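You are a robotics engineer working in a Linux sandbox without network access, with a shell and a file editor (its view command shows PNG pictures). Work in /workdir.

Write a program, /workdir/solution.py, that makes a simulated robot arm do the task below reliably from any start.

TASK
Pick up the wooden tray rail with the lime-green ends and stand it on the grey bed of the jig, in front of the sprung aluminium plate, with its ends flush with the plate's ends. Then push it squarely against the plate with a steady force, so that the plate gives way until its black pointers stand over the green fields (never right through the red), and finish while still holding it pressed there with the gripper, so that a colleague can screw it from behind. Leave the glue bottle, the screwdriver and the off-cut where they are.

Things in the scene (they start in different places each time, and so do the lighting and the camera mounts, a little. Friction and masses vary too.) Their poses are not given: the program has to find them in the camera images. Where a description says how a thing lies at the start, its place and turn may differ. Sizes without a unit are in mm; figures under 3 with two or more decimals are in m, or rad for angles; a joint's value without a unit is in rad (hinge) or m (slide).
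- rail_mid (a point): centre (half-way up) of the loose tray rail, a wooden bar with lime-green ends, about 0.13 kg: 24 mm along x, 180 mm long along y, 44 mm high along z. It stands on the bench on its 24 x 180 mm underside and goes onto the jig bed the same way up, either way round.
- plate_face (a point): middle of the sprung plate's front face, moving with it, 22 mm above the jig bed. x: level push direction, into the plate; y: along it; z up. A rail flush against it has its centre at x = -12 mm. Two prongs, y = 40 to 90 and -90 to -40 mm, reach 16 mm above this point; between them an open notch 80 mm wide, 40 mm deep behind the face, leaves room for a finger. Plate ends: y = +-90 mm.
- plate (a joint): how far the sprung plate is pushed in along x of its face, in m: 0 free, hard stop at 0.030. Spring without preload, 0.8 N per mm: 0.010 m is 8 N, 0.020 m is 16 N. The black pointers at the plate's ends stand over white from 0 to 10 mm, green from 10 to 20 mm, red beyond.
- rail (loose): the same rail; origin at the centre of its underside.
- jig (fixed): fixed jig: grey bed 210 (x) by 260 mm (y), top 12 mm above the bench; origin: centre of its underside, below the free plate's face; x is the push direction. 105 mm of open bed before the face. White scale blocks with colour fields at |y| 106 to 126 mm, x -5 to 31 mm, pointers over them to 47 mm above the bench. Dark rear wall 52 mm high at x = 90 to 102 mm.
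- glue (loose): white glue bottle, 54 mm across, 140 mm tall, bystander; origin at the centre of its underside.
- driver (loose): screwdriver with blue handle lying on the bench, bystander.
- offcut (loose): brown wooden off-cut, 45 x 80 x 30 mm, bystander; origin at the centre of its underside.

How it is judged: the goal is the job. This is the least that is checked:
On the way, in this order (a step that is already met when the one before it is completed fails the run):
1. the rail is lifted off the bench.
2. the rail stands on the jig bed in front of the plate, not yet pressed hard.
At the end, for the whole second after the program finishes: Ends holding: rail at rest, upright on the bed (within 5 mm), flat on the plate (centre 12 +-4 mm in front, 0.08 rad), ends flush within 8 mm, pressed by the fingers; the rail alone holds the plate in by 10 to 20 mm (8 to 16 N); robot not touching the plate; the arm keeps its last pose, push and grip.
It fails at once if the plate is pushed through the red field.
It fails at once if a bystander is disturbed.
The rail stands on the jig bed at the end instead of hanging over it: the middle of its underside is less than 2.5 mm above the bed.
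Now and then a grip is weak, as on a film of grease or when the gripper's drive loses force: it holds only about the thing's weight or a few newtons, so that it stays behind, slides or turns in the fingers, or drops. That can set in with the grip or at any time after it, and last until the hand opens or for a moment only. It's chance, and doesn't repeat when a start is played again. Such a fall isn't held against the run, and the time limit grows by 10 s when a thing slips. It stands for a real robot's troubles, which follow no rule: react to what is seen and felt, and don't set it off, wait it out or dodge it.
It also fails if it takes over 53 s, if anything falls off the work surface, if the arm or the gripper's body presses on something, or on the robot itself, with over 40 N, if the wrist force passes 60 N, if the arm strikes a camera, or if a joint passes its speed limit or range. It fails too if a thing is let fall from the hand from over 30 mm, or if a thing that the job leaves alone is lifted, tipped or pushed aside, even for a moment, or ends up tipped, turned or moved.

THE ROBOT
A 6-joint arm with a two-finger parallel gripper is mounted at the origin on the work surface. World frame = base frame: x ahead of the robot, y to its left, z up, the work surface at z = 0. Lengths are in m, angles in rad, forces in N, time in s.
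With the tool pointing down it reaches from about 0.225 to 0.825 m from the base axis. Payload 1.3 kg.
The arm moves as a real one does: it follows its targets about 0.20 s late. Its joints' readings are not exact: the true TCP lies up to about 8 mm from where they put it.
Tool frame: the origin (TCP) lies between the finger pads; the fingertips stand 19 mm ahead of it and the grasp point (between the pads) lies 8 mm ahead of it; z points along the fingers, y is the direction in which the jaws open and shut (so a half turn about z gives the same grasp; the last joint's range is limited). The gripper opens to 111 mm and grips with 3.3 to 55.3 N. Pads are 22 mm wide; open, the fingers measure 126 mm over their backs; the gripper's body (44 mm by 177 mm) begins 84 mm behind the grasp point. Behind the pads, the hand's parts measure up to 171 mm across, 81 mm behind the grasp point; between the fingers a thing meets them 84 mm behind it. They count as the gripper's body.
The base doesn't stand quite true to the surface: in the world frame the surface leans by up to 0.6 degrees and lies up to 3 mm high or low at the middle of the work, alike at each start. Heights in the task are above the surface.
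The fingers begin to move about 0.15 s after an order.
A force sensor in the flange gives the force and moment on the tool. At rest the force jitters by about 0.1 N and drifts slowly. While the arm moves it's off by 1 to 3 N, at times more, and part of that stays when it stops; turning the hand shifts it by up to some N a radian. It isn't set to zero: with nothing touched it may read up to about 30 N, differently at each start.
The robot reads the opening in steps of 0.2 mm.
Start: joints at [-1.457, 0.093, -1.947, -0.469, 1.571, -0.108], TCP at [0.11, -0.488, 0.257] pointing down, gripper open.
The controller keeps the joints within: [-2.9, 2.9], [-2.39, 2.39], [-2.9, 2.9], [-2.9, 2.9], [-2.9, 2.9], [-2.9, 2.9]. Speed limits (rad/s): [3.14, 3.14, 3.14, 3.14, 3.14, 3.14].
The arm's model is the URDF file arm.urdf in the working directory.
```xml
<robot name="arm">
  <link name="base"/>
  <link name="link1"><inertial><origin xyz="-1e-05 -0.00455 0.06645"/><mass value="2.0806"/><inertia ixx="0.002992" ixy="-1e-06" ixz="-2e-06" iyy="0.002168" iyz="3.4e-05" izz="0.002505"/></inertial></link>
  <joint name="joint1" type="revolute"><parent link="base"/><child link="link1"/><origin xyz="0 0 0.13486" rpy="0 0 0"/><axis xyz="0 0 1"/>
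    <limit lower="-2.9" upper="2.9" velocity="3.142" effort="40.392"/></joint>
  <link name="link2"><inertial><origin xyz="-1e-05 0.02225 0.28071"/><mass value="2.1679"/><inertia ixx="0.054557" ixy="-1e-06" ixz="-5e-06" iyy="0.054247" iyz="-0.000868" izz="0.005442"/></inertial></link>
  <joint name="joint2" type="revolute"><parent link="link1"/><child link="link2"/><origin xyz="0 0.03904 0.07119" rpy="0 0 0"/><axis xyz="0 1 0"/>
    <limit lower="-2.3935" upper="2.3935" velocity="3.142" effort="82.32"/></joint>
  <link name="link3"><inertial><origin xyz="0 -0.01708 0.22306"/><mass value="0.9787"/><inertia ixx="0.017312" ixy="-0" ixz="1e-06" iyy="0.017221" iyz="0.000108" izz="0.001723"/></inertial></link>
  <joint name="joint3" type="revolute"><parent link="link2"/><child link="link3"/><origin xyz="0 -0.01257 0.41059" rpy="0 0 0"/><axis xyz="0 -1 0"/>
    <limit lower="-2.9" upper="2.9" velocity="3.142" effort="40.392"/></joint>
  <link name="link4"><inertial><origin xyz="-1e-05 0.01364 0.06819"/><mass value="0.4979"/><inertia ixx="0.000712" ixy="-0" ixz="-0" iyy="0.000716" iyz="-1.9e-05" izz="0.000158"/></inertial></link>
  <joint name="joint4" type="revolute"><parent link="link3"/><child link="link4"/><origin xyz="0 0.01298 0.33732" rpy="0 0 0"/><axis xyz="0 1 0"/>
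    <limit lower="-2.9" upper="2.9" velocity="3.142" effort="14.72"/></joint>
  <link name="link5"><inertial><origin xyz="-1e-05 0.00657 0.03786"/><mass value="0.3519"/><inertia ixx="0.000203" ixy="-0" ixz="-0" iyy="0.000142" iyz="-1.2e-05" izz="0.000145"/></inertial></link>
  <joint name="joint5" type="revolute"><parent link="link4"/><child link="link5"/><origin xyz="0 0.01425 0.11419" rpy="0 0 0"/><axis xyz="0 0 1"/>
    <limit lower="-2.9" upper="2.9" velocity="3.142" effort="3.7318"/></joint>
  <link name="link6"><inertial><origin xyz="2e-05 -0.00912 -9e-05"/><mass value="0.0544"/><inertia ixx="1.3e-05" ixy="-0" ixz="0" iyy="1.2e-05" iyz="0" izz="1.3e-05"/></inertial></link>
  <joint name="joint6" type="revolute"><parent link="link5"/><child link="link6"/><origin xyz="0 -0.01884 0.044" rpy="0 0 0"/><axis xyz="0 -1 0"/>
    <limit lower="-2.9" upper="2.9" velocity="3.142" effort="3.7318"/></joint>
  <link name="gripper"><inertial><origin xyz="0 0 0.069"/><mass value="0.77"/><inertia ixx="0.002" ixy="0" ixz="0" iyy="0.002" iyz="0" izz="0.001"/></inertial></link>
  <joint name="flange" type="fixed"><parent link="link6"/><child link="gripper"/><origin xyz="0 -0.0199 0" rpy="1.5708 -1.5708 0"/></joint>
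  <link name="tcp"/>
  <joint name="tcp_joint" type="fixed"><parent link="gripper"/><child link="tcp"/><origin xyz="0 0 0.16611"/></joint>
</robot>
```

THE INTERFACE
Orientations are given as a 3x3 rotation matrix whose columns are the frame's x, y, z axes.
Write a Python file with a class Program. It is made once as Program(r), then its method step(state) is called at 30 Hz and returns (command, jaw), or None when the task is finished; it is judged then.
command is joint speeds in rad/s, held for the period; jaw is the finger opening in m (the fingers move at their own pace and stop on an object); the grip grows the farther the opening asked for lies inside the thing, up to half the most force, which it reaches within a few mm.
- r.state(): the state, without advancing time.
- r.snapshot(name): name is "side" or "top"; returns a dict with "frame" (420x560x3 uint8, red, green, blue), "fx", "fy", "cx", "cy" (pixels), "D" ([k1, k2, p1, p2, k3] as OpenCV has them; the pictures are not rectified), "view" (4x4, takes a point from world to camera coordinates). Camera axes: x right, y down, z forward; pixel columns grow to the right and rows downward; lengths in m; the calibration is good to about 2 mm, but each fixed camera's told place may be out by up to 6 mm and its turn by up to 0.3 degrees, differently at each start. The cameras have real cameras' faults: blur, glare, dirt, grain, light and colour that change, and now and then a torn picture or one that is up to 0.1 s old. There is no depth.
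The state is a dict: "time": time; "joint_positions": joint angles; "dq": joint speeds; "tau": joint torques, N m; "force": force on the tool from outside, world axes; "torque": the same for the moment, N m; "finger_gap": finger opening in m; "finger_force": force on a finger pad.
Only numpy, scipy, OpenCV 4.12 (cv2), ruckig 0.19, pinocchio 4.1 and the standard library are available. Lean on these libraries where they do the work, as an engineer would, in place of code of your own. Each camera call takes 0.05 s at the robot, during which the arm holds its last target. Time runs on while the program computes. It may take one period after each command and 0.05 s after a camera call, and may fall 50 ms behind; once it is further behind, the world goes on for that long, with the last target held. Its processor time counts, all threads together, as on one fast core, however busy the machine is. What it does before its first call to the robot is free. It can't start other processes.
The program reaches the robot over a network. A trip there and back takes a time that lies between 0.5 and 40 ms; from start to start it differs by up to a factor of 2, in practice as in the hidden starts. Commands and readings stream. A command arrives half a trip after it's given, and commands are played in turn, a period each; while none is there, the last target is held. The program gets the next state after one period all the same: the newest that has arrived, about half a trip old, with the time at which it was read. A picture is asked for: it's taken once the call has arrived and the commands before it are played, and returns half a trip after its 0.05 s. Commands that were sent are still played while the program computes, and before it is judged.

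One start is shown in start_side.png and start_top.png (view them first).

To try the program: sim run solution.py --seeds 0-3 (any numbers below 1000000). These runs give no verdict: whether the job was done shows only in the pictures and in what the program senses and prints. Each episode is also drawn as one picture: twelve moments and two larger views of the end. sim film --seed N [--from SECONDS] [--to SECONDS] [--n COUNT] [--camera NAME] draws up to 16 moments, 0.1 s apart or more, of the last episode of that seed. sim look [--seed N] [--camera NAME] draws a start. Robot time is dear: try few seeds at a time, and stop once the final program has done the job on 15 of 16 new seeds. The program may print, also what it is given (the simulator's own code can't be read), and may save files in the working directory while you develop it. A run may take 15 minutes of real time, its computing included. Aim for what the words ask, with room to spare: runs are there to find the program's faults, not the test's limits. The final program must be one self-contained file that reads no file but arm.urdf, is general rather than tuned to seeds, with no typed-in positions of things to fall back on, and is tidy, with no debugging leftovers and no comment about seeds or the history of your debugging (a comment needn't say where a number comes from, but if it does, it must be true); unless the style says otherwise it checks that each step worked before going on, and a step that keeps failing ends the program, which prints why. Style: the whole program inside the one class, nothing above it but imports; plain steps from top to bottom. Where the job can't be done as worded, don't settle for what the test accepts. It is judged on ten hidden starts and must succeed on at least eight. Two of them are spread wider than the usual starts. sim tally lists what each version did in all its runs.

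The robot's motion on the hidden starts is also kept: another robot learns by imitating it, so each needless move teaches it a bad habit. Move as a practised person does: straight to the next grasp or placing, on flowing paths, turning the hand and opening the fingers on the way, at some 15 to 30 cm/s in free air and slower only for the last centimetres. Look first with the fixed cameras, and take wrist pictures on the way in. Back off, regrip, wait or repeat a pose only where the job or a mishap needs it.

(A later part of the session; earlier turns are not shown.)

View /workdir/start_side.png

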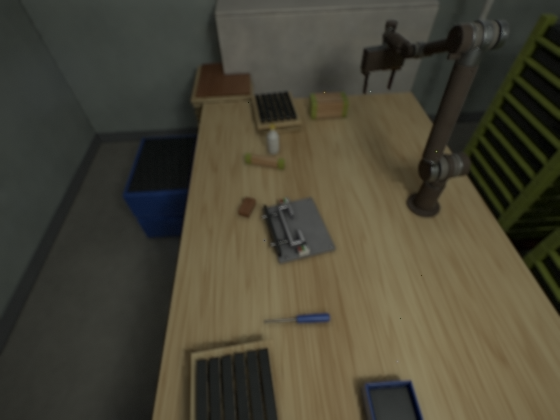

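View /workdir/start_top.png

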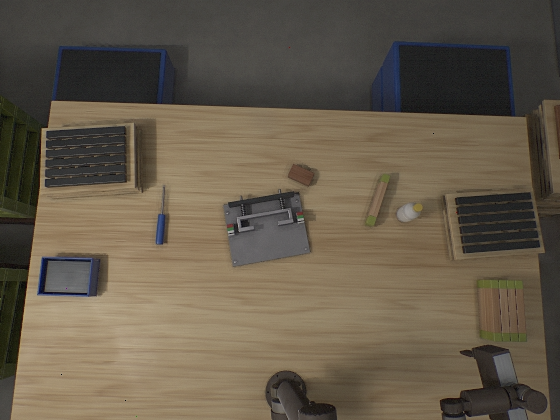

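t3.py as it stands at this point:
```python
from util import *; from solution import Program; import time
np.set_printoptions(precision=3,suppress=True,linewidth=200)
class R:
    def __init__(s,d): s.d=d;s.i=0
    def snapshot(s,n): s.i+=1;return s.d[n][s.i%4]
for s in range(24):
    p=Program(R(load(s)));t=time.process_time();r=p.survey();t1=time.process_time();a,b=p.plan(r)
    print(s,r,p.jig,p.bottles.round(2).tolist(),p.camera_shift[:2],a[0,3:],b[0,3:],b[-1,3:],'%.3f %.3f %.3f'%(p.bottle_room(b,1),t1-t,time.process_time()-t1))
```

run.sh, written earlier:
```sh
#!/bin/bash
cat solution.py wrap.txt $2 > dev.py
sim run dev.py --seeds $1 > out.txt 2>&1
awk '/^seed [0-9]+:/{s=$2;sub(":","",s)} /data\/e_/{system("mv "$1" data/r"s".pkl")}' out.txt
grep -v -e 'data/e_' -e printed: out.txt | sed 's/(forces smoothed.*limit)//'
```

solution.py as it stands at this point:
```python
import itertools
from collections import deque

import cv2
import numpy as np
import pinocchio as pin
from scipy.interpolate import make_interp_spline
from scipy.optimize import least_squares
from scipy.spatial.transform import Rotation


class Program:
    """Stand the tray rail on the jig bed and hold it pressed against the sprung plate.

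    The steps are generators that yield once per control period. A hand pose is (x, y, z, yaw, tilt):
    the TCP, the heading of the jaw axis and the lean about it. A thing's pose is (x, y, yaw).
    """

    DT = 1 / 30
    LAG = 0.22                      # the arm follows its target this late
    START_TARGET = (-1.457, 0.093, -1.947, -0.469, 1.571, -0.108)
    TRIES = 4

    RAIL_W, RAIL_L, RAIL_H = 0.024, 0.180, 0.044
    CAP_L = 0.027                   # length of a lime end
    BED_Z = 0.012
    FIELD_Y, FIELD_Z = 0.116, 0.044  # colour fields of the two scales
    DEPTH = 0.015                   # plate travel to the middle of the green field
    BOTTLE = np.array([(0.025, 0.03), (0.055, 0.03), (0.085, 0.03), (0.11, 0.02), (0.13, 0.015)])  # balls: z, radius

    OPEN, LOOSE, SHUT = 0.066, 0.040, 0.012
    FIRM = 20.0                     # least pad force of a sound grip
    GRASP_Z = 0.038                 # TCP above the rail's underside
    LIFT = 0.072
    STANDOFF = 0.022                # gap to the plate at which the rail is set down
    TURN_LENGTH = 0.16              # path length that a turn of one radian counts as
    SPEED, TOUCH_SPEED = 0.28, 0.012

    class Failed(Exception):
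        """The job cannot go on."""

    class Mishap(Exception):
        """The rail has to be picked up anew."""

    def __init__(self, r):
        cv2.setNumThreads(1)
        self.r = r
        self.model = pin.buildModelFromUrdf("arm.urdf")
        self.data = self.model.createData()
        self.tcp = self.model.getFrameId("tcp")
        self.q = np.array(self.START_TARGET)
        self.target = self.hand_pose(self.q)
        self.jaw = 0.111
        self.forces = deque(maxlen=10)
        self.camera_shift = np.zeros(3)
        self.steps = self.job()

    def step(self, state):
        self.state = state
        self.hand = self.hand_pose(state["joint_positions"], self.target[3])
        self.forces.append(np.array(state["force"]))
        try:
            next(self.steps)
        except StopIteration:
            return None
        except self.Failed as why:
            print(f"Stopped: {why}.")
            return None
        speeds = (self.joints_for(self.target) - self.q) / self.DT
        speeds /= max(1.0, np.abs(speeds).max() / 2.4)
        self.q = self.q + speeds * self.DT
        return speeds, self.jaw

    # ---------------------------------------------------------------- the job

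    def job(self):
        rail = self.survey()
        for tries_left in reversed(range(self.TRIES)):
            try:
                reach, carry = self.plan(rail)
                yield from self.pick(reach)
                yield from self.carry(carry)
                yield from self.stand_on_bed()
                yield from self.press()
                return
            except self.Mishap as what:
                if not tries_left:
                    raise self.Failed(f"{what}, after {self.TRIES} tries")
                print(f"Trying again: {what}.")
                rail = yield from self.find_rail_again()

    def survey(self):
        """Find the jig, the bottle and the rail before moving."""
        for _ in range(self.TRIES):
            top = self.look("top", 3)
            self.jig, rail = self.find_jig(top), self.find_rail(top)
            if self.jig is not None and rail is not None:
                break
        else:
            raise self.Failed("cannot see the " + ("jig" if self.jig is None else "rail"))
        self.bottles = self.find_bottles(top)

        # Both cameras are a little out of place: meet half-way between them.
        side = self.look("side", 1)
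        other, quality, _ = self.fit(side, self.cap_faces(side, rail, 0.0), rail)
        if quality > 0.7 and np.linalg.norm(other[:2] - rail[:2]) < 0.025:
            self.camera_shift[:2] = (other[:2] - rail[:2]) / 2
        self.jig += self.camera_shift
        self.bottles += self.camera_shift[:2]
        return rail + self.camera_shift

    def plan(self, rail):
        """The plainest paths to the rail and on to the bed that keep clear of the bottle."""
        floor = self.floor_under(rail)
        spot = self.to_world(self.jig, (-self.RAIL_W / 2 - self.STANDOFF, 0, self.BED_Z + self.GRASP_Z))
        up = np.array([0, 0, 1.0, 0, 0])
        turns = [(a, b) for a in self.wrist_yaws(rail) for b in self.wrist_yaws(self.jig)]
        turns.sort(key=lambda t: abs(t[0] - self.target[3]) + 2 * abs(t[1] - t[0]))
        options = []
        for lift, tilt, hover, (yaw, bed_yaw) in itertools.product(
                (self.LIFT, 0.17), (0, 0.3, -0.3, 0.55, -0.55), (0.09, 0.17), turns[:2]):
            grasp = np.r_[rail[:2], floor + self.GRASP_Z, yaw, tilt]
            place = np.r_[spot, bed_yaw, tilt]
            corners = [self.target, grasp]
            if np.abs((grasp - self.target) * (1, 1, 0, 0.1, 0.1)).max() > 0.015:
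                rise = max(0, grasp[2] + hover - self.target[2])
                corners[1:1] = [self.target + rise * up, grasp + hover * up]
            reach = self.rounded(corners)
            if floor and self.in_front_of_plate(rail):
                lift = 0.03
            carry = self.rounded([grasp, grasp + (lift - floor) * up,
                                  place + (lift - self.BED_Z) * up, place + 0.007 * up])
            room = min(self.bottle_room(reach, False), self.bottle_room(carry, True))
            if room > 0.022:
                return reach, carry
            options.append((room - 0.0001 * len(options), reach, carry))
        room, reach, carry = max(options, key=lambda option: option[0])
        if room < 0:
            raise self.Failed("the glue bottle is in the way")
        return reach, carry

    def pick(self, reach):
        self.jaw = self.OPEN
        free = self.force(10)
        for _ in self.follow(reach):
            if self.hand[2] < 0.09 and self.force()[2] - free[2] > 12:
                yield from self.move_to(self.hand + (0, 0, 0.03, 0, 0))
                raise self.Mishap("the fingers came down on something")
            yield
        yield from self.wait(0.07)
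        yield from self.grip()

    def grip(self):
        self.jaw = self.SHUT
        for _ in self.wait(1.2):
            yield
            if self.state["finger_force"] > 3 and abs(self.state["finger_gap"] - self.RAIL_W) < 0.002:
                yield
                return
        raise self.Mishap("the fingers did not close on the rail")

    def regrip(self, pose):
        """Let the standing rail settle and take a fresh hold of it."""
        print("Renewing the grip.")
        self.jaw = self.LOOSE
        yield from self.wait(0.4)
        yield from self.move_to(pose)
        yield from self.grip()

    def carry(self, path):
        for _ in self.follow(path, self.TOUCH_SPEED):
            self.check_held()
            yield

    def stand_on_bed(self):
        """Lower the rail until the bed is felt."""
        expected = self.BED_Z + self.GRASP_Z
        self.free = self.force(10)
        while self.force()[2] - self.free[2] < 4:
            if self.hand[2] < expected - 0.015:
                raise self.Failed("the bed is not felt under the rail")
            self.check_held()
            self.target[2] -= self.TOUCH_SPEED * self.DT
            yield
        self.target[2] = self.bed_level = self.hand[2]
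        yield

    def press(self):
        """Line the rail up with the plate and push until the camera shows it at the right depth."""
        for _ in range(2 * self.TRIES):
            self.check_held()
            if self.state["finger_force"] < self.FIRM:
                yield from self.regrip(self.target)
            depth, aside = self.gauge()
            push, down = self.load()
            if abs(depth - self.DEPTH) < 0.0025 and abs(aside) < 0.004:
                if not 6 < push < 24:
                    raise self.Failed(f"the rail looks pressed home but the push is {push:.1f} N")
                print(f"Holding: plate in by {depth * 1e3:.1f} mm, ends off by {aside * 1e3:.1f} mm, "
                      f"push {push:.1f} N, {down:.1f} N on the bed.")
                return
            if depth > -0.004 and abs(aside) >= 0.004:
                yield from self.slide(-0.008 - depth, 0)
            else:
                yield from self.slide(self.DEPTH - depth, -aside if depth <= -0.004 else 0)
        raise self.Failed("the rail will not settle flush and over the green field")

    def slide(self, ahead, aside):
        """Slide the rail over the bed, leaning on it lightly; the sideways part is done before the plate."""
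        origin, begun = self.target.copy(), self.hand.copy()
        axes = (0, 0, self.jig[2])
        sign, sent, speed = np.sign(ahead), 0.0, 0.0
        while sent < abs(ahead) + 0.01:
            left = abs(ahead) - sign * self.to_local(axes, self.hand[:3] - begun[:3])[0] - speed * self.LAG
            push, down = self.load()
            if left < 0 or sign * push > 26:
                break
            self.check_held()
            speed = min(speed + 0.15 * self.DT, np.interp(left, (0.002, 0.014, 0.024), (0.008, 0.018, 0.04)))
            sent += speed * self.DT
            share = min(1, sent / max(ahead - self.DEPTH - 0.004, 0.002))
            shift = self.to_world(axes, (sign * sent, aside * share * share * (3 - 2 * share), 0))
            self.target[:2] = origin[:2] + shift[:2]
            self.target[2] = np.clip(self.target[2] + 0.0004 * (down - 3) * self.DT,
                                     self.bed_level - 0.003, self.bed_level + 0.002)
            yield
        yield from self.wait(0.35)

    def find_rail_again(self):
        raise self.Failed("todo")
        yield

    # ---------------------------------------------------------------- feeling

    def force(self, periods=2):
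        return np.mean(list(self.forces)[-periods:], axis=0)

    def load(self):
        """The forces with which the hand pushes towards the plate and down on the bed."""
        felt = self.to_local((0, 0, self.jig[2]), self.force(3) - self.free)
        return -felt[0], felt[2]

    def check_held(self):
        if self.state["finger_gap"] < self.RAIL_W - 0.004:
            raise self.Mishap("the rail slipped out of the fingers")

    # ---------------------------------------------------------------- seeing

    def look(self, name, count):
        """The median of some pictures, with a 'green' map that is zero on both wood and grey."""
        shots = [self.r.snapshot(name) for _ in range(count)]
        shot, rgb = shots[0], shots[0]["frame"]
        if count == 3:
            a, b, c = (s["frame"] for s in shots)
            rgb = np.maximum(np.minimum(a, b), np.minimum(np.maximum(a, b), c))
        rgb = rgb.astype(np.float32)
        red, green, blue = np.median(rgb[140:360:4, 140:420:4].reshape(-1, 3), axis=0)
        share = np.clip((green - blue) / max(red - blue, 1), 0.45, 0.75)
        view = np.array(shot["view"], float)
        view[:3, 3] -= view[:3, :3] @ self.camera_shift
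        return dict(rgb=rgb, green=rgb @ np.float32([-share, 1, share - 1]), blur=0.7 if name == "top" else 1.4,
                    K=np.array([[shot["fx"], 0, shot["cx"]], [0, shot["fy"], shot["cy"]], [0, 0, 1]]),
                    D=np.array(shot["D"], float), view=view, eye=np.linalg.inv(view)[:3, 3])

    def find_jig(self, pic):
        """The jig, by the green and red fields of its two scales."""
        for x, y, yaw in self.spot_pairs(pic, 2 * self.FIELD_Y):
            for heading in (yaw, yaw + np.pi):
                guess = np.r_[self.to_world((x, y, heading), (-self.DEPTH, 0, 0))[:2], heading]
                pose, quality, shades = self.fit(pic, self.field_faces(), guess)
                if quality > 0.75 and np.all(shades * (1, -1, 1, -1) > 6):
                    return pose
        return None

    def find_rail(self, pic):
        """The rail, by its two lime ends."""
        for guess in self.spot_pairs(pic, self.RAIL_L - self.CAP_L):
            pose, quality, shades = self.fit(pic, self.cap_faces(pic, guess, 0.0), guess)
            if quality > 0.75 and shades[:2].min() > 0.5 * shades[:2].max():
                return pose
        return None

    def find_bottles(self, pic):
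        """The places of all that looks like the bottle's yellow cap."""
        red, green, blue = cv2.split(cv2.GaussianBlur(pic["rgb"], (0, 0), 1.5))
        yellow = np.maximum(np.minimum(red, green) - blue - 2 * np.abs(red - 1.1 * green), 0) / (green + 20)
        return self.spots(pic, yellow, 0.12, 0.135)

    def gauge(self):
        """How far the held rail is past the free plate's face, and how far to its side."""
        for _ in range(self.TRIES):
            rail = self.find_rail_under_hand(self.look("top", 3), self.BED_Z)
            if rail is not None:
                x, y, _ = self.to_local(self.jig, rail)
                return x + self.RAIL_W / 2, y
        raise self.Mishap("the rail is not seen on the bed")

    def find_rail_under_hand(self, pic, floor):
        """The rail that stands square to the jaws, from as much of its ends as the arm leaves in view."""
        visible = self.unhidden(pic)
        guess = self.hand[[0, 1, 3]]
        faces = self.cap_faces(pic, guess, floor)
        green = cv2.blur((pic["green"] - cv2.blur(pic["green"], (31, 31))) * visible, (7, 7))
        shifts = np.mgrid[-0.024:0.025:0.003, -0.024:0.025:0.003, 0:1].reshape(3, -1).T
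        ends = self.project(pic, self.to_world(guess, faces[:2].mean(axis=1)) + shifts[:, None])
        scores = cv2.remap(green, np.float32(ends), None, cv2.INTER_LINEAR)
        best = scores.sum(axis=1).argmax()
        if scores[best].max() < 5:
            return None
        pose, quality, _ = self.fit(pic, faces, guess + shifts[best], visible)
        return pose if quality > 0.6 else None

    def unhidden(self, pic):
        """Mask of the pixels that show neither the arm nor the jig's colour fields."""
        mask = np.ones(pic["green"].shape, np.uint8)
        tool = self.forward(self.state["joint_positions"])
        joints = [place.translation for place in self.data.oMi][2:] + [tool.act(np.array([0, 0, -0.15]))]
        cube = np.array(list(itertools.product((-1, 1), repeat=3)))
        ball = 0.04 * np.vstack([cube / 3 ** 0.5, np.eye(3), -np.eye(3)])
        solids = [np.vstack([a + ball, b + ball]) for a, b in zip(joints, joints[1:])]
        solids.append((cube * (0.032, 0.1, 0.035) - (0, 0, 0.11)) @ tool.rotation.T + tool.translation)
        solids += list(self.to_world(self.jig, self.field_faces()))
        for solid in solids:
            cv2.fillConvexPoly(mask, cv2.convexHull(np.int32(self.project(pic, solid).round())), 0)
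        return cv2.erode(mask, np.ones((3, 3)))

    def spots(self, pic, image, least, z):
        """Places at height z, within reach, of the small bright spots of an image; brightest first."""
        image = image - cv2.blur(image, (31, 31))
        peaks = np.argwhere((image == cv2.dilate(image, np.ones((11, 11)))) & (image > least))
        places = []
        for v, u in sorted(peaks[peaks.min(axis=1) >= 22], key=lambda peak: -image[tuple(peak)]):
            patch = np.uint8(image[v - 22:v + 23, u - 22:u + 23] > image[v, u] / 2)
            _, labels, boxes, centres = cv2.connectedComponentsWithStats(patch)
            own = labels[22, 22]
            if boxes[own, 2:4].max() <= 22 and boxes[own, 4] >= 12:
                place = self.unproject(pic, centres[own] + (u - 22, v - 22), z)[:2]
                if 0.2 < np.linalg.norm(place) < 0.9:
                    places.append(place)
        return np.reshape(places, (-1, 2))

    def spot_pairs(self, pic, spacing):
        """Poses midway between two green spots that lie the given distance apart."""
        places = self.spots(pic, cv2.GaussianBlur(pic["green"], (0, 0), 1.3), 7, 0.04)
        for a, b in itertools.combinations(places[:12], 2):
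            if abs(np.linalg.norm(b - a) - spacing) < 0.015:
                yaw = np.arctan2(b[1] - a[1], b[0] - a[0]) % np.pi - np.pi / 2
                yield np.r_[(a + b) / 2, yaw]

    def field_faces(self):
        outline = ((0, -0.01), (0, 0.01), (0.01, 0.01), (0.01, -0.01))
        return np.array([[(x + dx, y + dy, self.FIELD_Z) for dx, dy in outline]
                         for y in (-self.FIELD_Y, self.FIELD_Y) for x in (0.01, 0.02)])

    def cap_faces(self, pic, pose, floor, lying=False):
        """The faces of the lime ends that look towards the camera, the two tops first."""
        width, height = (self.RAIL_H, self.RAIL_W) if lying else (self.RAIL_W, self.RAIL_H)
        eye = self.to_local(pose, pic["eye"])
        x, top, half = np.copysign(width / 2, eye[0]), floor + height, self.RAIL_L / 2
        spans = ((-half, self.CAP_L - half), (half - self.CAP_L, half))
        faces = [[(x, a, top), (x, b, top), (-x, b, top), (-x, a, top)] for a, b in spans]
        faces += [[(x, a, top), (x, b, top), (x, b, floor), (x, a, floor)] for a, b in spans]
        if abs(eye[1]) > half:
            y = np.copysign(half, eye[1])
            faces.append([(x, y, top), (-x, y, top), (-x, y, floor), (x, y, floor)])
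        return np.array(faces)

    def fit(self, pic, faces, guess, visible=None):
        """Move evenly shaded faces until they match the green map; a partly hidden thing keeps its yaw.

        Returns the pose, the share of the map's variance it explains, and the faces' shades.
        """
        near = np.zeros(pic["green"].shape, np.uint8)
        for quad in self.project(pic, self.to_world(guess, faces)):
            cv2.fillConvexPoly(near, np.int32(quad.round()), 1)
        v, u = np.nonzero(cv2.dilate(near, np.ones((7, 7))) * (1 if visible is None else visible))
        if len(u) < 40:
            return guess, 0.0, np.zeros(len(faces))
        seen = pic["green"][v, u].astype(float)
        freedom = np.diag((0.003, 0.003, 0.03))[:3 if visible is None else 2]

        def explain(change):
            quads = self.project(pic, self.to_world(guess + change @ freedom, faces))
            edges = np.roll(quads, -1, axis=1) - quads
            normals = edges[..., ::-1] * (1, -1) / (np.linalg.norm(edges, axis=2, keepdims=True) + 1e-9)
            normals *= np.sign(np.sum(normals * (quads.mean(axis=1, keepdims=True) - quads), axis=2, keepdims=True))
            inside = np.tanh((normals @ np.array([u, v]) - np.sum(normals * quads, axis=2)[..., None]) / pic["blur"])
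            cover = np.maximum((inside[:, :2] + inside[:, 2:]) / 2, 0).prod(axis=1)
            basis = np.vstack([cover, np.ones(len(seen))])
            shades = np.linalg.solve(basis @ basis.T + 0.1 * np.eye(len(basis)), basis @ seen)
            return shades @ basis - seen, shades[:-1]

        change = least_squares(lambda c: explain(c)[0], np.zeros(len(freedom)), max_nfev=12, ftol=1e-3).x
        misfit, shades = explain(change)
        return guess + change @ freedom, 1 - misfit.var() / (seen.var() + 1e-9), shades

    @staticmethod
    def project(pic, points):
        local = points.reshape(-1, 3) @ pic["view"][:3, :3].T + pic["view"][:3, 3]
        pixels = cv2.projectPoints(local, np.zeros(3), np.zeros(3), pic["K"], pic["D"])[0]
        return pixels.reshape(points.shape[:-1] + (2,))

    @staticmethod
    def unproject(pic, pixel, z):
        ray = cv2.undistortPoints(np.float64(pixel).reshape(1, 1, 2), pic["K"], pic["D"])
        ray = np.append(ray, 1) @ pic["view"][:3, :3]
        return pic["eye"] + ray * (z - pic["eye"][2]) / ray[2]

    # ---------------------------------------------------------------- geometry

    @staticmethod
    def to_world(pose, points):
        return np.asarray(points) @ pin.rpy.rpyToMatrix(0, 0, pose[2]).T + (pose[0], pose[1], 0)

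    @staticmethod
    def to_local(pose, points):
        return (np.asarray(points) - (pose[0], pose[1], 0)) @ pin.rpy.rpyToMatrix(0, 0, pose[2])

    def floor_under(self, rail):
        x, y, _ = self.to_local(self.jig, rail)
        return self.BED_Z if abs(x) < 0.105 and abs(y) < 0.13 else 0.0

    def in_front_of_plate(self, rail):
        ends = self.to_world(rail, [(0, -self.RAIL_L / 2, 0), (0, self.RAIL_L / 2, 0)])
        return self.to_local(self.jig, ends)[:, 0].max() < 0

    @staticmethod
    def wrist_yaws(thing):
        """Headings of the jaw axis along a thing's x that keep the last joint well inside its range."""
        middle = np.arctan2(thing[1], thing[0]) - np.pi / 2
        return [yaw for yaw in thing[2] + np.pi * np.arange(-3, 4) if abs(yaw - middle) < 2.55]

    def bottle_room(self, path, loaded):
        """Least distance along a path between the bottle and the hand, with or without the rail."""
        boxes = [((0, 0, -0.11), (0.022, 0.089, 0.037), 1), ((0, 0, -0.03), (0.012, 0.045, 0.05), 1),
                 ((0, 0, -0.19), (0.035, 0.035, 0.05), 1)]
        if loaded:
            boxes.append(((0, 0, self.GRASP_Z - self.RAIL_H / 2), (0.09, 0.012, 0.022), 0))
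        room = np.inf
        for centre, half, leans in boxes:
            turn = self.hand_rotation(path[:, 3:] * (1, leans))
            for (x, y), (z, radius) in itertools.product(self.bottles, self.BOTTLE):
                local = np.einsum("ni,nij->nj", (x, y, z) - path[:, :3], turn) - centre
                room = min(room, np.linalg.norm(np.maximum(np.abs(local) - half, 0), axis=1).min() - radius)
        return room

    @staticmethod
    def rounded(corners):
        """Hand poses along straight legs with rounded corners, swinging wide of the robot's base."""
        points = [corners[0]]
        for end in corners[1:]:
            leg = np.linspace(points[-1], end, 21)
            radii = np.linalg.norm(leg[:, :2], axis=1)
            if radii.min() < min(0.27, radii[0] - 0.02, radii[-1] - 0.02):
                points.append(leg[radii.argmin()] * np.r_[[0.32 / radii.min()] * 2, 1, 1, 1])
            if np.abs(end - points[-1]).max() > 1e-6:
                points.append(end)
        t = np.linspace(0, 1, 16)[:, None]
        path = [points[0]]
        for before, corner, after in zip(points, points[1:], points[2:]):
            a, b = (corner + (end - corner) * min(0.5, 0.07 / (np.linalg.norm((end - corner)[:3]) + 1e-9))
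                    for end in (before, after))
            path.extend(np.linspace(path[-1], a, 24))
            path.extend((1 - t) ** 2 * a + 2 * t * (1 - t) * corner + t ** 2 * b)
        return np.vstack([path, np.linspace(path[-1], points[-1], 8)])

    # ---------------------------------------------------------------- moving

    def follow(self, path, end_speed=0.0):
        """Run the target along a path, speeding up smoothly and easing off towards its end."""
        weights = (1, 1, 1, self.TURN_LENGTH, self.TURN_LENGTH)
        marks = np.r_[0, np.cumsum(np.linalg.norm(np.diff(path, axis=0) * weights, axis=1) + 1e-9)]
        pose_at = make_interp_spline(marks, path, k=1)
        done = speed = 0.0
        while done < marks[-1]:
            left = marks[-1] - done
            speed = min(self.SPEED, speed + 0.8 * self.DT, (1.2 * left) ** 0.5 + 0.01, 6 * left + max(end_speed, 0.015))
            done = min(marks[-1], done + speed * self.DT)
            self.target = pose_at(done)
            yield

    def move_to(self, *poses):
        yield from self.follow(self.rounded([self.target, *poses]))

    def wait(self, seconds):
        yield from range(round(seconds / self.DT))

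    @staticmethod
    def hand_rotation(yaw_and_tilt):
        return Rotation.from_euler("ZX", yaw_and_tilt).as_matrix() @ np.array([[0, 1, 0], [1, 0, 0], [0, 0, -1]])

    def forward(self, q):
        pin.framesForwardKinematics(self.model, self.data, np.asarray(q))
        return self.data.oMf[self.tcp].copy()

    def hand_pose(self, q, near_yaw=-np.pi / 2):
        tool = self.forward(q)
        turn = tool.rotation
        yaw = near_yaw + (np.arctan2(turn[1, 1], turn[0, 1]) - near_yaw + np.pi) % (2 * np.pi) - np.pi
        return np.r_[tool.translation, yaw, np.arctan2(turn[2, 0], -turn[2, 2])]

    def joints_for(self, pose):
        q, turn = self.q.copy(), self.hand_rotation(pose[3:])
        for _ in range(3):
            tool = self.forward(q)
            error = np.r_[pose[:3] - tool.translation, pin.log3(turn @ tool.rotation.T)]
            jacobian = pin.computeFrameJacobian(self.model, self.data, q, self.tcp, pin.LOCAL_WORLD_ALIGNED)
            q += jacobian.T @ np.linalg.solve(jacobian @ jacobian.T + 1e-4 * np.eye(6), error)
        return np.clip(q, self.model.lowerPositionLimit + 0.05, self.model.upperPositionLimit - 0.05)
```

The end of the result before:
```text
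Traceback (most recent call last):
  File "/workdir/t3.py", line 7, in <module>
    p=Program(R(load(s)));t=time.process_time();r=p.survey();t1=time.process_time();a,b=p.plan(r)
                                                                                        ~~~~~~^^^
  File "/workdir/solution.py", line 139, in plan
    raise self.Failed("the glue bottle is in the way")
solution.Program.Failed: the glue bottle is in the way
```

```bash
cd /workdir; cat > t4.py <<'E'
exec(open('t3.py').read().split('for s in')[0])
for s in range(24):
    p=Program(R(load(s)));r=p.survey();print(s,r,p.jig,p.bottles.round(2).tolist())
E
python3 t4.py
```

```text
0 [0.519 0.317 0.353] [ 0.576 -0.15  -0.295] [[0.57, -0.44], [0.34, 0.78], [0.53, 0.23], [0.48, 0.36], [0.53, -0.25], [0.48, 0.36], [0.48, 0.36], [0.53, 0.23]]
1 [ 0.572 -0.138 -1.468] [0.422 0.288 0.268] [[0.48, -0.44]]
2 [0.639 0.183 0.622] [ 0.414 -0.278 -0.245] [[0.56, -0.41], [0.35, 0.79], [0.65, 0.12], [0.57, 0.22]]
3 [ 0.508 -0.201  1.314] [0.375 0.217 0.05 ] [[0.53, -0.43], [0.57, -0.2], [0.43, -0.16]]
4 [ 0.526  0.168 -0.655] [ 0.516 -0.24  -0.257] [[0.51, -0.44], [0.56, 0.21], [0.47, 0.1], [-0.02, -0.55], [-0.02, -0.69]]
5 [ 0.48  -0.065 -1.203] [ 0.371  0.218 -0.132] [[0.56, -0.41], [0.21, -0.59]]
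6 [ 0.569  0.086 -1.204] [ 0.437 -0.199 -0.072] [[0.49, -0.43], [0.49, 0.06], [0.49, 0.06], [0.62, 0.11], [0.62, 0.11], [0.43, -0.3], [0.62, 0.11], [-0.02, 0.43], [0.46, 0.77]]
7 [ 0.523 -0.057  1.381] [ 0.508  0.191 -0.162] [[0.56, -0.45], [0.58, -0.06], [0.44, -0.04], [0.58, -0.06], [-0.03, 0.44]]
8 [0.524 0.138 0.547] [ 0.493 -0.132  0.17 ] [[0.35, -0.59], [0.55, -0.42], [0.47, 0.19], [0.55, 0.07], [0.47, 0.19], [0.55, 0.07]]
9 [ 0.653 -0.129  0.962] [0.645 0.104 0.164] [[0.57, -0.07], [0.55, -0.43], [0.68, -0.15], [0.57, -0.07], [0.55, -0.71], [0.67, -0.02], [0.54, -0.65], [-0.01, -0.59], [0.54, -0.58]]
10 [0.478 0.108 0.995] [ 0.515 -0.144 -0.215] [[0.55, -0.4], [0.42, 0.14], [0.53, 0.06], [0.53, 0.06]]
11 [0.489 0.286 0.387] [ 0.58  -0.209 -0.281] [[0.45, 0.32], [0.64, -0.46], [-0.02, -0.74]]
12 [ 0.538 -0.063 -0.866] [ 0.444  0.233 -0.196] [[0.35, -0.58], [0.2, -0.58], [0.59, -0.46], [0.58, -0.01], [0.58, -0.01], [0.48, -0.1]]
13 [ 0.437 -0.134 -0.824] [ 0.38   0.255 -0.143] [[0.54, -0.44], [0.48, -0.07], [0.48, -0.07], [0.38, -0.17], [0.09, 0.78], [0.35, 0.77]]
14 [ 0.435 -0.264 -0.772] [0.45  0.066 0.219] [[0.56, -0.39]]
15 [0.592 0.127 0.283] [ 0.576 -0.258 -0.274] [[0.2, -0.58], [0.54, -0.44], [0.35, -0.58], [0.35, -0.58], [0.59, 0.05], [0.55, 0.19]]
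16 [ 0.499 -0.121 -0.017] [ 0.576  0.164 -0.094] [[0.6, -0.44], [0.35, -0.59], [0.35, 0.75], [0.29, 0.76], [0.24, 0.77], [0.49, -0.18], [0.49, -0.04], [0.57, 0.27]]
17 [ 0.47   0.098 -0.88 ] [ 0.631 -0.228 -0.08 ] [[0.5, -0.47], [0.41, 0.05], [0.51, 0.14]]
18 [ 0.425 -0.187  0.292] [ 0.586  0.196 -0.252] [[0.48, -0.47], [0.2, -0.58], [0.4, -0.1], [0.44, -0.24], [0.44, -0.24], [0.44, -0.24]]
19 [ 0.51  -0.043 -0.575] [ 0.43   0.263 -0.26 ] [[0.36, -0.58], [0.54, 0.02], [0.46, -0.09], [-0.02, -0.69]]
20 [ 0.456 -0.082  1.283] [0.43  0.119 0.015] [[0.21, -0.59], [0.34, -0.59], [0.52, -0.44], [-0.04, -0.44]]
21 [0.525 0.266 0.304] [ 0.526 -0.242 -0.25 ] [[0.5, 0.31], [0.53, 0.18], [0.52, -0.43], [-0.03, -0.72], [0.53, 0.18], [0.06, -0.54]]
22 [ 0.487 -0.109  0.7  ] [0.588 0.213 0.089] [[0.34, 0.77], [0.53, -0.47], [-0.03, -0.57], [0.43, -0.04], [0.43, -0.04]]
23 [0.415 0.267 1.478] [ 0.564 -0.11  -0.237] [[0.48, 0.24], [0.34, -0.59], [0.5, -0.44], [0.34, 0.26]]
```

```bash
cd /workdir; python3 - <<'E'
s=open('solution.py').read()
a=s.index('    def find_bottles');b=s.index('    def gauge')
s=s[:a]+'''    def find_bottles(self, top, side):
        """The places of all that looks like the bottle: a yellow cap over a colourless body."""
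        def colour(pic, place, z):
            pixel = self.project(pic, np.r_[place, z])
            return cv2.getRectSubPix(pic["rgb"][..., 0], (3, 3), tuple(pixel))

'''.split('        def colour')[0]+'''        red, green, blue = cv2.split(cv2.GaussianBlur(top["rgb"], (0, 0), 1.5))
        places = self.spots(top, np.maximum(green - 0.4 * red - 0.6 * blue, 0), 6, 0.135)
        if not len(places):
            return places

        def colours(pic, z):
            pixels = self.project(pic, np.c_[places, np.full(len(places), z)])
            rgb = cv2.remap(cv2.blur(pic["rgb"], (3, 3)), np.float32(pixels)[None], None, cv2.INTER_LINEAR)[0] + 1
            return rgb.T / rgb.mean(axis=1)

        cap, body, flank = colours(top, 0.135), colours(top, 0.05), colours(side, 0.06)
        bench = np.ptp(top["wood"]) / top["wood"].mean()
        self.dbg=np.c_[places,cap[0]-cap[1],cap[1]-cap[2],np.ptp(body,axis=0)/bench,np.ptp(flank,axis=0)/(np.ptp(side["wood"]) / side["wood"].mean())]
        return places

'''+s[b:]
s=s.replace('''        self.bottles = self.find_bottles(top)
''','''        side = self.look("side", 1)
        self.bottles = self.find_bottles(top, side)
''').replace('''between them.
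        side = self.look("side", 1)
''','''between them.
''').replace("red, green, blue = np.median(","red, green, blue = wood = np.median(").replace("view=view, eye","wood=wood, view=view, eye")
open('solution.py','w').write(s)
E
sed -i 's/print(s,r.*/print(s,len(p.dbg),p.dbg[(p.dbg[:,3]>.2)\&(p.dbg[:,4]<.8)\&(p.dbg[:,5]<.9)])/' t4.py; python3 t4.py
```

```text
0 7 [[ 0.574 -0.441  0.077  0.563  0.154  0.218]
 [ 0.607 -0.038 -0.361  0.388  0.146  0.18 ]
 [ 0.545 -0.244 -0.373  0.407  0.054  0.574]]
1 7 [[ 0.472 -0.427  0.013  0.53   0.174  0.326]
 [ 0.454  0.176 -0.408  0.348  0.16   0.602]
 [ 0.396  0.386 -0.304  0.3    0.363  0.064]]
2 5 [[ 0.562 -0.408  0.158  0.564  0.207  0.102]
 [ 0.447 -0.155 -0.359  0.38   0.142  0.047]
 [ 0.395 -0.366 -0.399  0.43   0.318  0.584]]
3 5 [[ 0.392  0.099 -0.335  0.321  0.529  0.86 ]
 [ 0.381  0.315 -0.292  0.277  0.126  0.299]
 [ 0.529 -0.431  0.181  0.483  0.215  0.437]]
4 10 [[ 0.505 -0.439  0.159  0.552  0.172  0.515]
 [ 0.485 -0.33  -0.339  0.388  0.118  0.892]
 [ 0.54  -0.122 -0.278  0.342  0.179  0.381]]
5 5 [[ 0.554 -0.408  0.094  0.486  0.279  0.162]
 [ 0.395  0.314 -0.313  0.224  0.353  0.052]]
6 6 [[ 0.491 -0.431  0.139  0.553  0.153  0.236]
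 [ 0.436 -0.294 -0.384  0.374  0.153  0.517]
 [ 0.451 -0.078 -0.362  0.344  0.229  0.196]]
7 5 [[ 0.565 -0.45   0.127  0.565  0.297  0.254]
 [ 0.524  0.285 -0.266  0.304  0.176  0.115]]
8 6 [[ 0.551 -0.416  0.108  0.584  0.34   0.605]
 [ 0.48  -0.008 -0.338  0.37   0.266  0.353]
 [ 0.516 -0.221 -0.323  0.367  0.158  0.338]]
9 10 [[ 0.621  0.204 -0.368  0.41   0.18   0.087]
 [ 0.554 -0.435  0.193  0.489  0.173  0.212]]
10 5 [[ 0.546 -0.397  0.037  0.538  0.089  0.207]
 [ 0.541 -0.032 -0.357  0.354  0.037  0.144]
 [ 0.495 -0.243 -0.335  0.331  0.185  0.707]]
11 7 [[ 0.628 -0.453  0.004  0.424  0.118  0.422]
 [ 0.6   -0.091 -0.248  0.281  0.064  0.146]]
12 6 [[ 0.585 -0.453  0.068  0.381  0.382  0.601]
 [ 0.427  0.114 -0.352  0.345  0.331  0.691]
 [ 0.47   0.328 -0.313  0.315  0.134  0.248]]
13 5 [[ 0.544 -0.439  0.126  0.518  0.213  0.21 ]]
14 5 [[ 0.561 -0.389  0.13   0.456  0.178  0.462]
 [ 0.477 -0.037 -0.357  0.334  0.245  0.514]
 [ 0.43   0.175 -0.37   0.34   0.204  0.15 ]]
15 5 [[ 0.541 -0.442  0.059  0.457  0.312  0.339]
 [ 0.601 -0.138 -0.252  0.303  0.174  0.356]
 [ 0.542 -0.347 -0.191  0.24   0.124  0.247]]
16 10 [[ 0.592 -0.442  0.08   0.502  0.292  0.731]
 [ 0.577  0.262 -0.337  0.363  0.024  0.184]]
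17 6 [[ 0.5   -0.463  0.141  0.554  0.218  0.37 ]
 [ 0.631 -0.097 -0.378  0.405  0.108  0.224]
 [ 0.614 -0.311 -0.41   0.439  0.052  0.642]
 [-0.024 -0.741  0.112  0.206  0.64   0.72 ]]
18 8 [[ 0.479 -0.469  0.065  0.57   0.2    0.328]
 [ 0.608  0.282 -0.394  0.397  0.061  0.08 ]]
19 6 [[ 0.409  0.144 -0.372  0.366  0.529  0.743]
 [ 0.465  0.353 -0.421  0.399  0.181  0.024]
 [ 0.585 -0.422  0.18   0.391  0.435  0.753]]
20 8 [[ 0.512 -0.441  0.058  0.509  0.205  0.553]
 [ 0.433  0.223 -0.408  0.267  0.645  0.134]]
21 5 [[ 0.559 -0.117 -0.351  0.395  0.241  0.451]
 [ 0.505 -0.327 -0.366  0.405  0.073  0.433]
 [ 0.528 -0.43   0.186  0.501  0.158  0.254]]
22 9 [[ 0.593  0.093 -0.342  0.364  0.289  0.899]
 [ 0.53  -0.47   0.145  0.523  0.219  0.165]
 [ 0.573  0.31  -0.278  0.301  0.086  0.162]]
23 5 [[ 0.505 -0.443  0.175  0.54   0.543  0.458]
 [ 0.538 -0.209 -0.172  0.366  0.413  0.731]
 [ 0.588  0.003 -0.169  0.325  0.436  0.028]]
```

```bash
cd /workdir; python3 - <<'E'
s=open('solution.py').read()
def sub(a,b,new):
    global s
    i=s.index(a);j=s.index(b,i);s=s[:i]+new+s[j:]
sub('    def find_rail(self','    def gauge','''    def find_rail(self, pic):
        """The rail, by its two lime ends; notes whether it has fallen on its side."""
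        for guess in self.spot_pairs(pic, self.RAIL_L - self.CAP_L):
            floor = self.floor_under(guess)
            fits = [self.fit(pic, self.cap_faces(pic, guess, floor, lying), guess) for lying in (False, True)]
            self.lying = bool(fits[1][1] > fits[0][1])
            pose, quality, shades = fits[self.lying]
            if quality > 0.75 and shades[:2].min() > 0.5 * shades[:2].max():
                return pose
        return None

    def find_bottles(self, pic):
        """The places of all that looks like the bottle: a yellow cap over a colourless body."""
        rgb = cv2.GaussianBlur(pic["rgb"], (0, 0), 1.3) + 1
        places = []
        for place in self.spots(pic, np.maximum(rgb @ np.float32([-0.4, 1, -0.6]), 0), 6, 0.135):
            pixels = self.project(pic, np.array([[(*place, 0.135), (*place, 0.05)]]))
            cap, body = (c / c.mean() for c in cv2.remap(rgb, np.float32(pixels), None, cv2.INTER_LINEAR)[0])
            yellow = cap[0] > cap[1] - 0.08 and cap[1] > cap[2] + 0.22
            if yellow and np.ptp(body) < 0.75 * np.ptp(pic["wood"]) / pic["wood"].mean():
                places.append(place)
        return np.reshape(places, (-1, 2))

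''')
sub('    def find_rail_again','    # ------','''    def find_rail_again(self, last):
        """Let go and look for the rail, moving the arm aside only if it hides it."""
        self.jaw = self.OPEN
        yield from self.wait(0.5)
        side = np.copysign(1, self.hand[1])
        for swing in (0, 0.5 * side, 0.4 * side):
            if swing:
                above = np.r_[self.target[:2], 0.24, self.target[3:]]
                yield from self.move_to(above, np.r_[self.to_world((0, 0, swing), above[:3]), above[3] + swing, 0])
                yield from self.wait(self.LAG)
            pic = self.look("top", 3)
            rail = self.find_rail(pic)
            if rail is None and np.linalg.norm(self.hand[:2] - last[:2]) < 0.06:
                rail, self.lying = self.find_rail_near(pic, last), False
            if rail is not None:
                return rail
        raise self.Failed("cannot find the rail again")

''')
s=s.replace("self.find_rail_again()","self.find_rail_again(rail)").replace('''        side = self.look("side", 1)
        self.bottles = self.find_bottles(top, side)
''','''        self.bottles = self.find_bottles(top)
''').replace('''between them.
''','''between them.
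        side = self.look("side", 1)
''').replace('''            self.jig, rail = self.find_jig(top), self.find_rail(top)
            if self.jig is not None and rail is not None:''','''            self.jig = self.find_jig(top)
            rail = None if self.jig is None else self.find_rail(top)
            if rail is not None:''').replace('self.find_rail_under_hand(self.look("top", 3), self.BED_Z)','self.find_rail_near(self.look("top", 3), self.hand[[0, 1, 3]])')
sub('    def find_rail_under_hand','        green = cv2.blur','''    def find_rail_near(self, pic, guess):
        """The rail standing near a given pose, from as much of its ends as the arm leaves in view."""
        visible = self.unhidden(pic)
        faces = self.cap_faces(pic, guess, self.floor_under(guess))
''')
open('solution.py','w').write(s)
E
sed -i 's/print(s,r,/print(s,p.lying,r,/' t3.py; python3 t3.py; ./run.sh 0-5
```

```text
0 False [0.519 0.317 0.353] [ 0.576 -0.15  -0.295] [[0.57, -0.44]] [-0.004 -0.001] [-2.92 -0.  ] [-2.788  0.   ] [-3.436  0.   ] 0.186 0.041 0.003
1 False [ 0.572 -0.138 -1.468] [0.422 0.288 0.268] [[0.47, -0.43]] [ 0.002 -0.006] [-2.92 -0.  ] [-1.468  0.   ] [-2.873  0.   ] 0.193 0.040 0.002
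2 False [0.639 0.183 0.622] [ 0.414 -0.278 -0.245] [[0.56, -0.41]] [0.    0.002] [-2.92 -0.  ] [-2.52  0.  ] [-3.387  0.   ] 0.114 0.041 0.002
3 False [ 0.508 -0.201  1.314] [0.375 0.217 0.05 ] [[0.53, -0.43]] [-0.001 -0.001] [-2.92 -0.  ] [-1.828  0.   ] [-3.092  0.   ] 0.114 0.039 0.002
4 False [ 0.526  0.168 -0.655] [ 0.516 -0.24  -0.257] [[0.51, -0.44], [-0.02, -0.69]] [0.002 0.   ] [-2.92 -0.  ] [-3.796  0.   ] [-3.399  0.   ] 0.092 0.034 0.003
5 False [ 0.48  -0.065 -1.203] [ 0.371  0.218 -0.132] [[0.56, -0.41]] [ 0.002 -0.002] [-2.92 -0.  ] [-1.203  0.   ] [-0.132  0.   ] 0.233 0.046 0.002
6 False [ 0.569  0.086 -1.204] [ 0.437 -0.199 -0.072] [[0.49, -0.43]] [0.001 0.001] [-2.92 -0.  ] [-1.204  0.   ] [-0.072  0.   ] 0.135 0.037 0.002
7 False [ 0.523 -0.057  1.381] [ 0.508  0.191 -0.162] [[0.57, -0.45]] [0.001 0.   ] [-2.92 -0.  ] [-1.761  0.   ] [-3.304  0.   ] 0.274 0.028 0.002
8 False [0.524 0.138 0.547] [ 0.493 -0.132  0.17 ] [[0.55, -0.42]] [-0.002 -0.003] [-2.92 -0.  ] [-2.595  0.   ] [-2.971  0.   ] 0.175 0.033 0.002
9 False [ 0.653 -0.129  0.962] [0.645 0.104 0.164] [[0.55, -0.43], [-0.03, -0.69], [-0.01, -0.72]] [-0.002  0.005] [-2.92 -0.  ] [-2.179  0.   ] [-2.978  0.   ] 0.197 0.045 0.004
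10 False [0.478 0.108 0.995] [ 0.515 -0.144 -0.215] [[0.54, -0.39]] [-0.001  0.003] [-2.92 -0.  ] [-2.146  0.   ] [-3.356  0.   ] 0.151 0.049 0.003
11 False [0.489 0.286 0.387] [ 0.58  -0.209 -0.281] [[0.63, -0.46]] [ 0.006 -0.002] [-2.92 -0.  ] [-2.754  0.   ] [-3.422  0.   ] 0.164 0.037 0.002
12 False [ 0.538 -0.063 -0.866] [ 0.444  0.233 -0.196] [[0.59, -0.46], [-0.03, -0.55]] [ 0.001 -0.003] [-2.92 -0.  ] [-4.007  0.   ] [-3.337  0.   ] 0.282 0.046 0.003
13 False [ 0.437 -0.134 -0.824] [ 0.38   0.255 -0.143] [[0.54, -0.44]] [-0.004 -0.003] [-2.92 -0.  ] [-3.965  0.   ] [-3.285  0.   ] 0.206 0.036 0.002
14 False [ 0.435 -0.264 -0.772] [0.45  0.066 0.219] [[0.56, -0.39]] [ 0.003 -0.003] [-2.92 -0.  ] [-3.914  0.   ] [-2.923  0.   ] 0.066 0.051 0.002
15 False [0.592 0.127 0.283] [ 0.576 -0.258 -0.274] [[0.54, -0.44]] [-0.001 -0.   ] [-2.92 -0.  ] [-2.859  0.   ] [-3.415  0.   ] 0.074 0.037 0.002
16 False [ 0.499 -0.121 -0.017] [ 0.576  0.164 -0.094] [[0.6, -0.44], [-0.03, -0.56], [-0.03, -0.55], [-0.03, -0.71]] [ 0.005 -0.002] [-2.92 -0.  ] [-3.158  0.   ] [-3.236  0.   ] 0.219 0.040 0.005
17 False [ 0.47   0.098 -0.88 ] [ 0.631 -0.228 -0.08 ] [[0.5, -0.47]] [ 0.003 -0.006] [-2.92 -0.  ] [-0.88  0.  ] [-0.08  0.  ] 0.143 0.042 0.002
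18 False [ 0.425 -0.187  0.292] [ 0.586  0.196 -0.252] [[0.48, -0.47]] [0.001 0.003] [-2.92 -0.  ] [-2.85  0.  ] [-3.394  0.   ] 0.164 0.050 0.002
19 False [ 0.51  -0.043 -0.575] [ 0.43   0.263 -0.26 ] [[0.59, -0.43]] [ 0.001 -0.005] [-2.92 -0.  ] [-3.716  0.   ] [-3.401  0.   ] 0.288 0.046 0.002
20 False [ 0.456 -0.082  1.283] [0.43  0.119 0.015] [[0.52, -0.44]] [0.003 0.   ] [-2.92 -0.  ] [-1.858  0.   ] [-3.127  0.   ] 0.245 0.037 0.002
21 False [0.525 0.266 0.304] [ 0.526 -0.242 -0.25 ] [[0.52, -0.43]] [-0.005 -0.003] [-2.92 -0.  ] [-2.837  0.   ] [-3.391  0.   ] 0.087 0.037 0.002
22 False [ 0.487 -0.109  0.7  ] [0.588 0.213 0.089] [[0.53, -0.47]] [-0.001  0.   ] [-2.92 -0.  ] [-2.441  0.   ] [-3.053  0.   ] 0.255 0.042 0.002
23 False [0.415 0.267 1.478] [ 0.564 -0.11  -0.237] [[0.5, -0.44]] [-0.002 -0.001] [-2.92 -0.  ] [-1.664  0.   ] [-0.237  0.   ] 0.222 0.038 0.002
seed 0: ran (12.66 s)
  peaks : {'wrist_N': 17.79, 'joint_speed': 0.28}
    t0.0 plan rail [0.519 0.317 0.353] jig [ 0.576 -0.15  -0.295] bottle [[0.57, -0.44]] tilt 0.0 room 0.186
    t8.3 gauge -24.4 -1.2 q0.95 | cam-kin -3.7 -1.7 z 48.6 | load 1.4 5.2
    t11.2 gauge 13.9 -0.6 q0.95 | cam-kin -4.3 -1.7 z 48.8 | load 14.4 10.2
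    Holding: plate in by 13.9 mm, ends off by -0.6 mm, push 14.4 N, 10.2 N on the bed.
seed 1: ran (11.8 s)
  peaks : {'wrist_N': 17.75, 'joint_speed': 0.42}
    t0.0 plan rail [ 0.572 -0.138 -1.468] jig [0.422 0.288 0.268] bottle [[0.47, -0.43]] tilt 0.0 room 0.130
    t7.4 gauge -25.9 -0.4 q0.98 | cam-kin -4.8 -0.9 z 48.2 | load 2.1 7.2
    t10.3 gauge 15.0 -0.6 q0.93 | cam-kin -4.3 -1.1 z 48.6 | load 13.8 10.9
    Holding: plate in by 15.0 mm, ends off by -0.6 mm, push 13.8 N, 10.9 N on the bed.
seed 2: ran (13.62 s)
  peaks : {'wrist_N': 16.53, 'joint_speed': 0.23}
    t0.0 plan rail [0.639 0.183 0.621] jig [ 0.414 -0.278 -0.246] bottle [[0.56, -0.41]] tilt 0.0 room 0.114
    t9.2 gauge -17.4 4.1 q0.92 | cam-kin 3.4 3.1 z 37.3 | load 0.8 5.1
    t12.2 gauge 14.0 -0.5 q0.94 | cam-kin 2.9 8.9 z 37.8 | load 12.2 11.6
    Holding: plate in by 14.0 mm, ends off by -0.5 mm, push 12.2 N, 11.6 N on the bed.
seed 3: ran (11.12 s)
  peaks : {'wrist_N': 15.06, 'joint_speed': 0.43}
    t0.0 plan rail [ 0.508 -0.201  1.313] jig [0.375 0.217 0.05 ] bottle [[0.53, -0.43]] tilt 0.0 room 0.114
    t6.6 gauge -24.4 -8.4 q0.98 | cam-kin -3.6 -7.7 z 51.8 | load 0.8 4.6
    t9.7 gauge 13.8 3.0 q0.97 | cam-kin -3.9 -7.6 z 52.0 | load 13.3 8.7
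    Holding: plate in by 13.8 mm, ends off by 3.0 mm, push 13.3 N, 8.7 N on the bed.
seed 4: ran (12.07 s)
  peaks : {'wrist_N': 17.75, 'joint_speed': 0.34}
    t0.0 plan rail [ 0.526  0.169 -0.655] jig [ 0.516 -0.24  -0.257] bottle [[0.51, -0.44], [-0.02, -0.69]] tilt 0.0 room 0.092
    t7.5 gauge -28.6 6.2 q0.95 | cam-kin -7.7 5.8 z 49.3 | load 2.2 5.3
    t10.6 gauge 13.7 -1.4 q0.93 | cam-kin -8.4 5.1 z 49.4 | load 16.0 11.5
    Holding: plate in by 13.7 mm, ends off by -1.4 mm, push 16.0 N, 11.5 N on the bed.
seed 5: ran (11.13 s)
  peaks : {'wrist_N': 20.76, 'joint_speed': 0.24}
    t0.0 plan rail [ 0.48  -0.065 -1.203] jig [ 0.371  0.219 -0.132] bottle [[0.56, -0.41]] tilt 0.0 room 0.219
    t6.7 gauge -22.0 0.3 q0.98 | cam-kin -1.0 -0.1 z 51.5 | load 1.5 5.5
    t9.7 gauge 14.1 0.4 q0.97 | cam-kin -1.3 -0.0 z 51.8 | load 15.3 14.4
    Holding: plate in by 14.1 mm, ends off by 0.4 mm, push 15.3 N, 14.4 N on the bed.
seed 0 drawn, picture: /workdir/pics/film_34_0.png
seed 1 drawn, picture: /workdir/pics/film_34_1.png
seed 2 drawn, picture: /workdir/pics/film_34_2.png
seed 3 drawn, picture: /workdir/pics/film_34_3.png
seed 4 drawn, picture: /workdir/pics/film_34_4.png
seed 5 drawn, picture: /workdir/pics/film_34_5.png
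6 run
```

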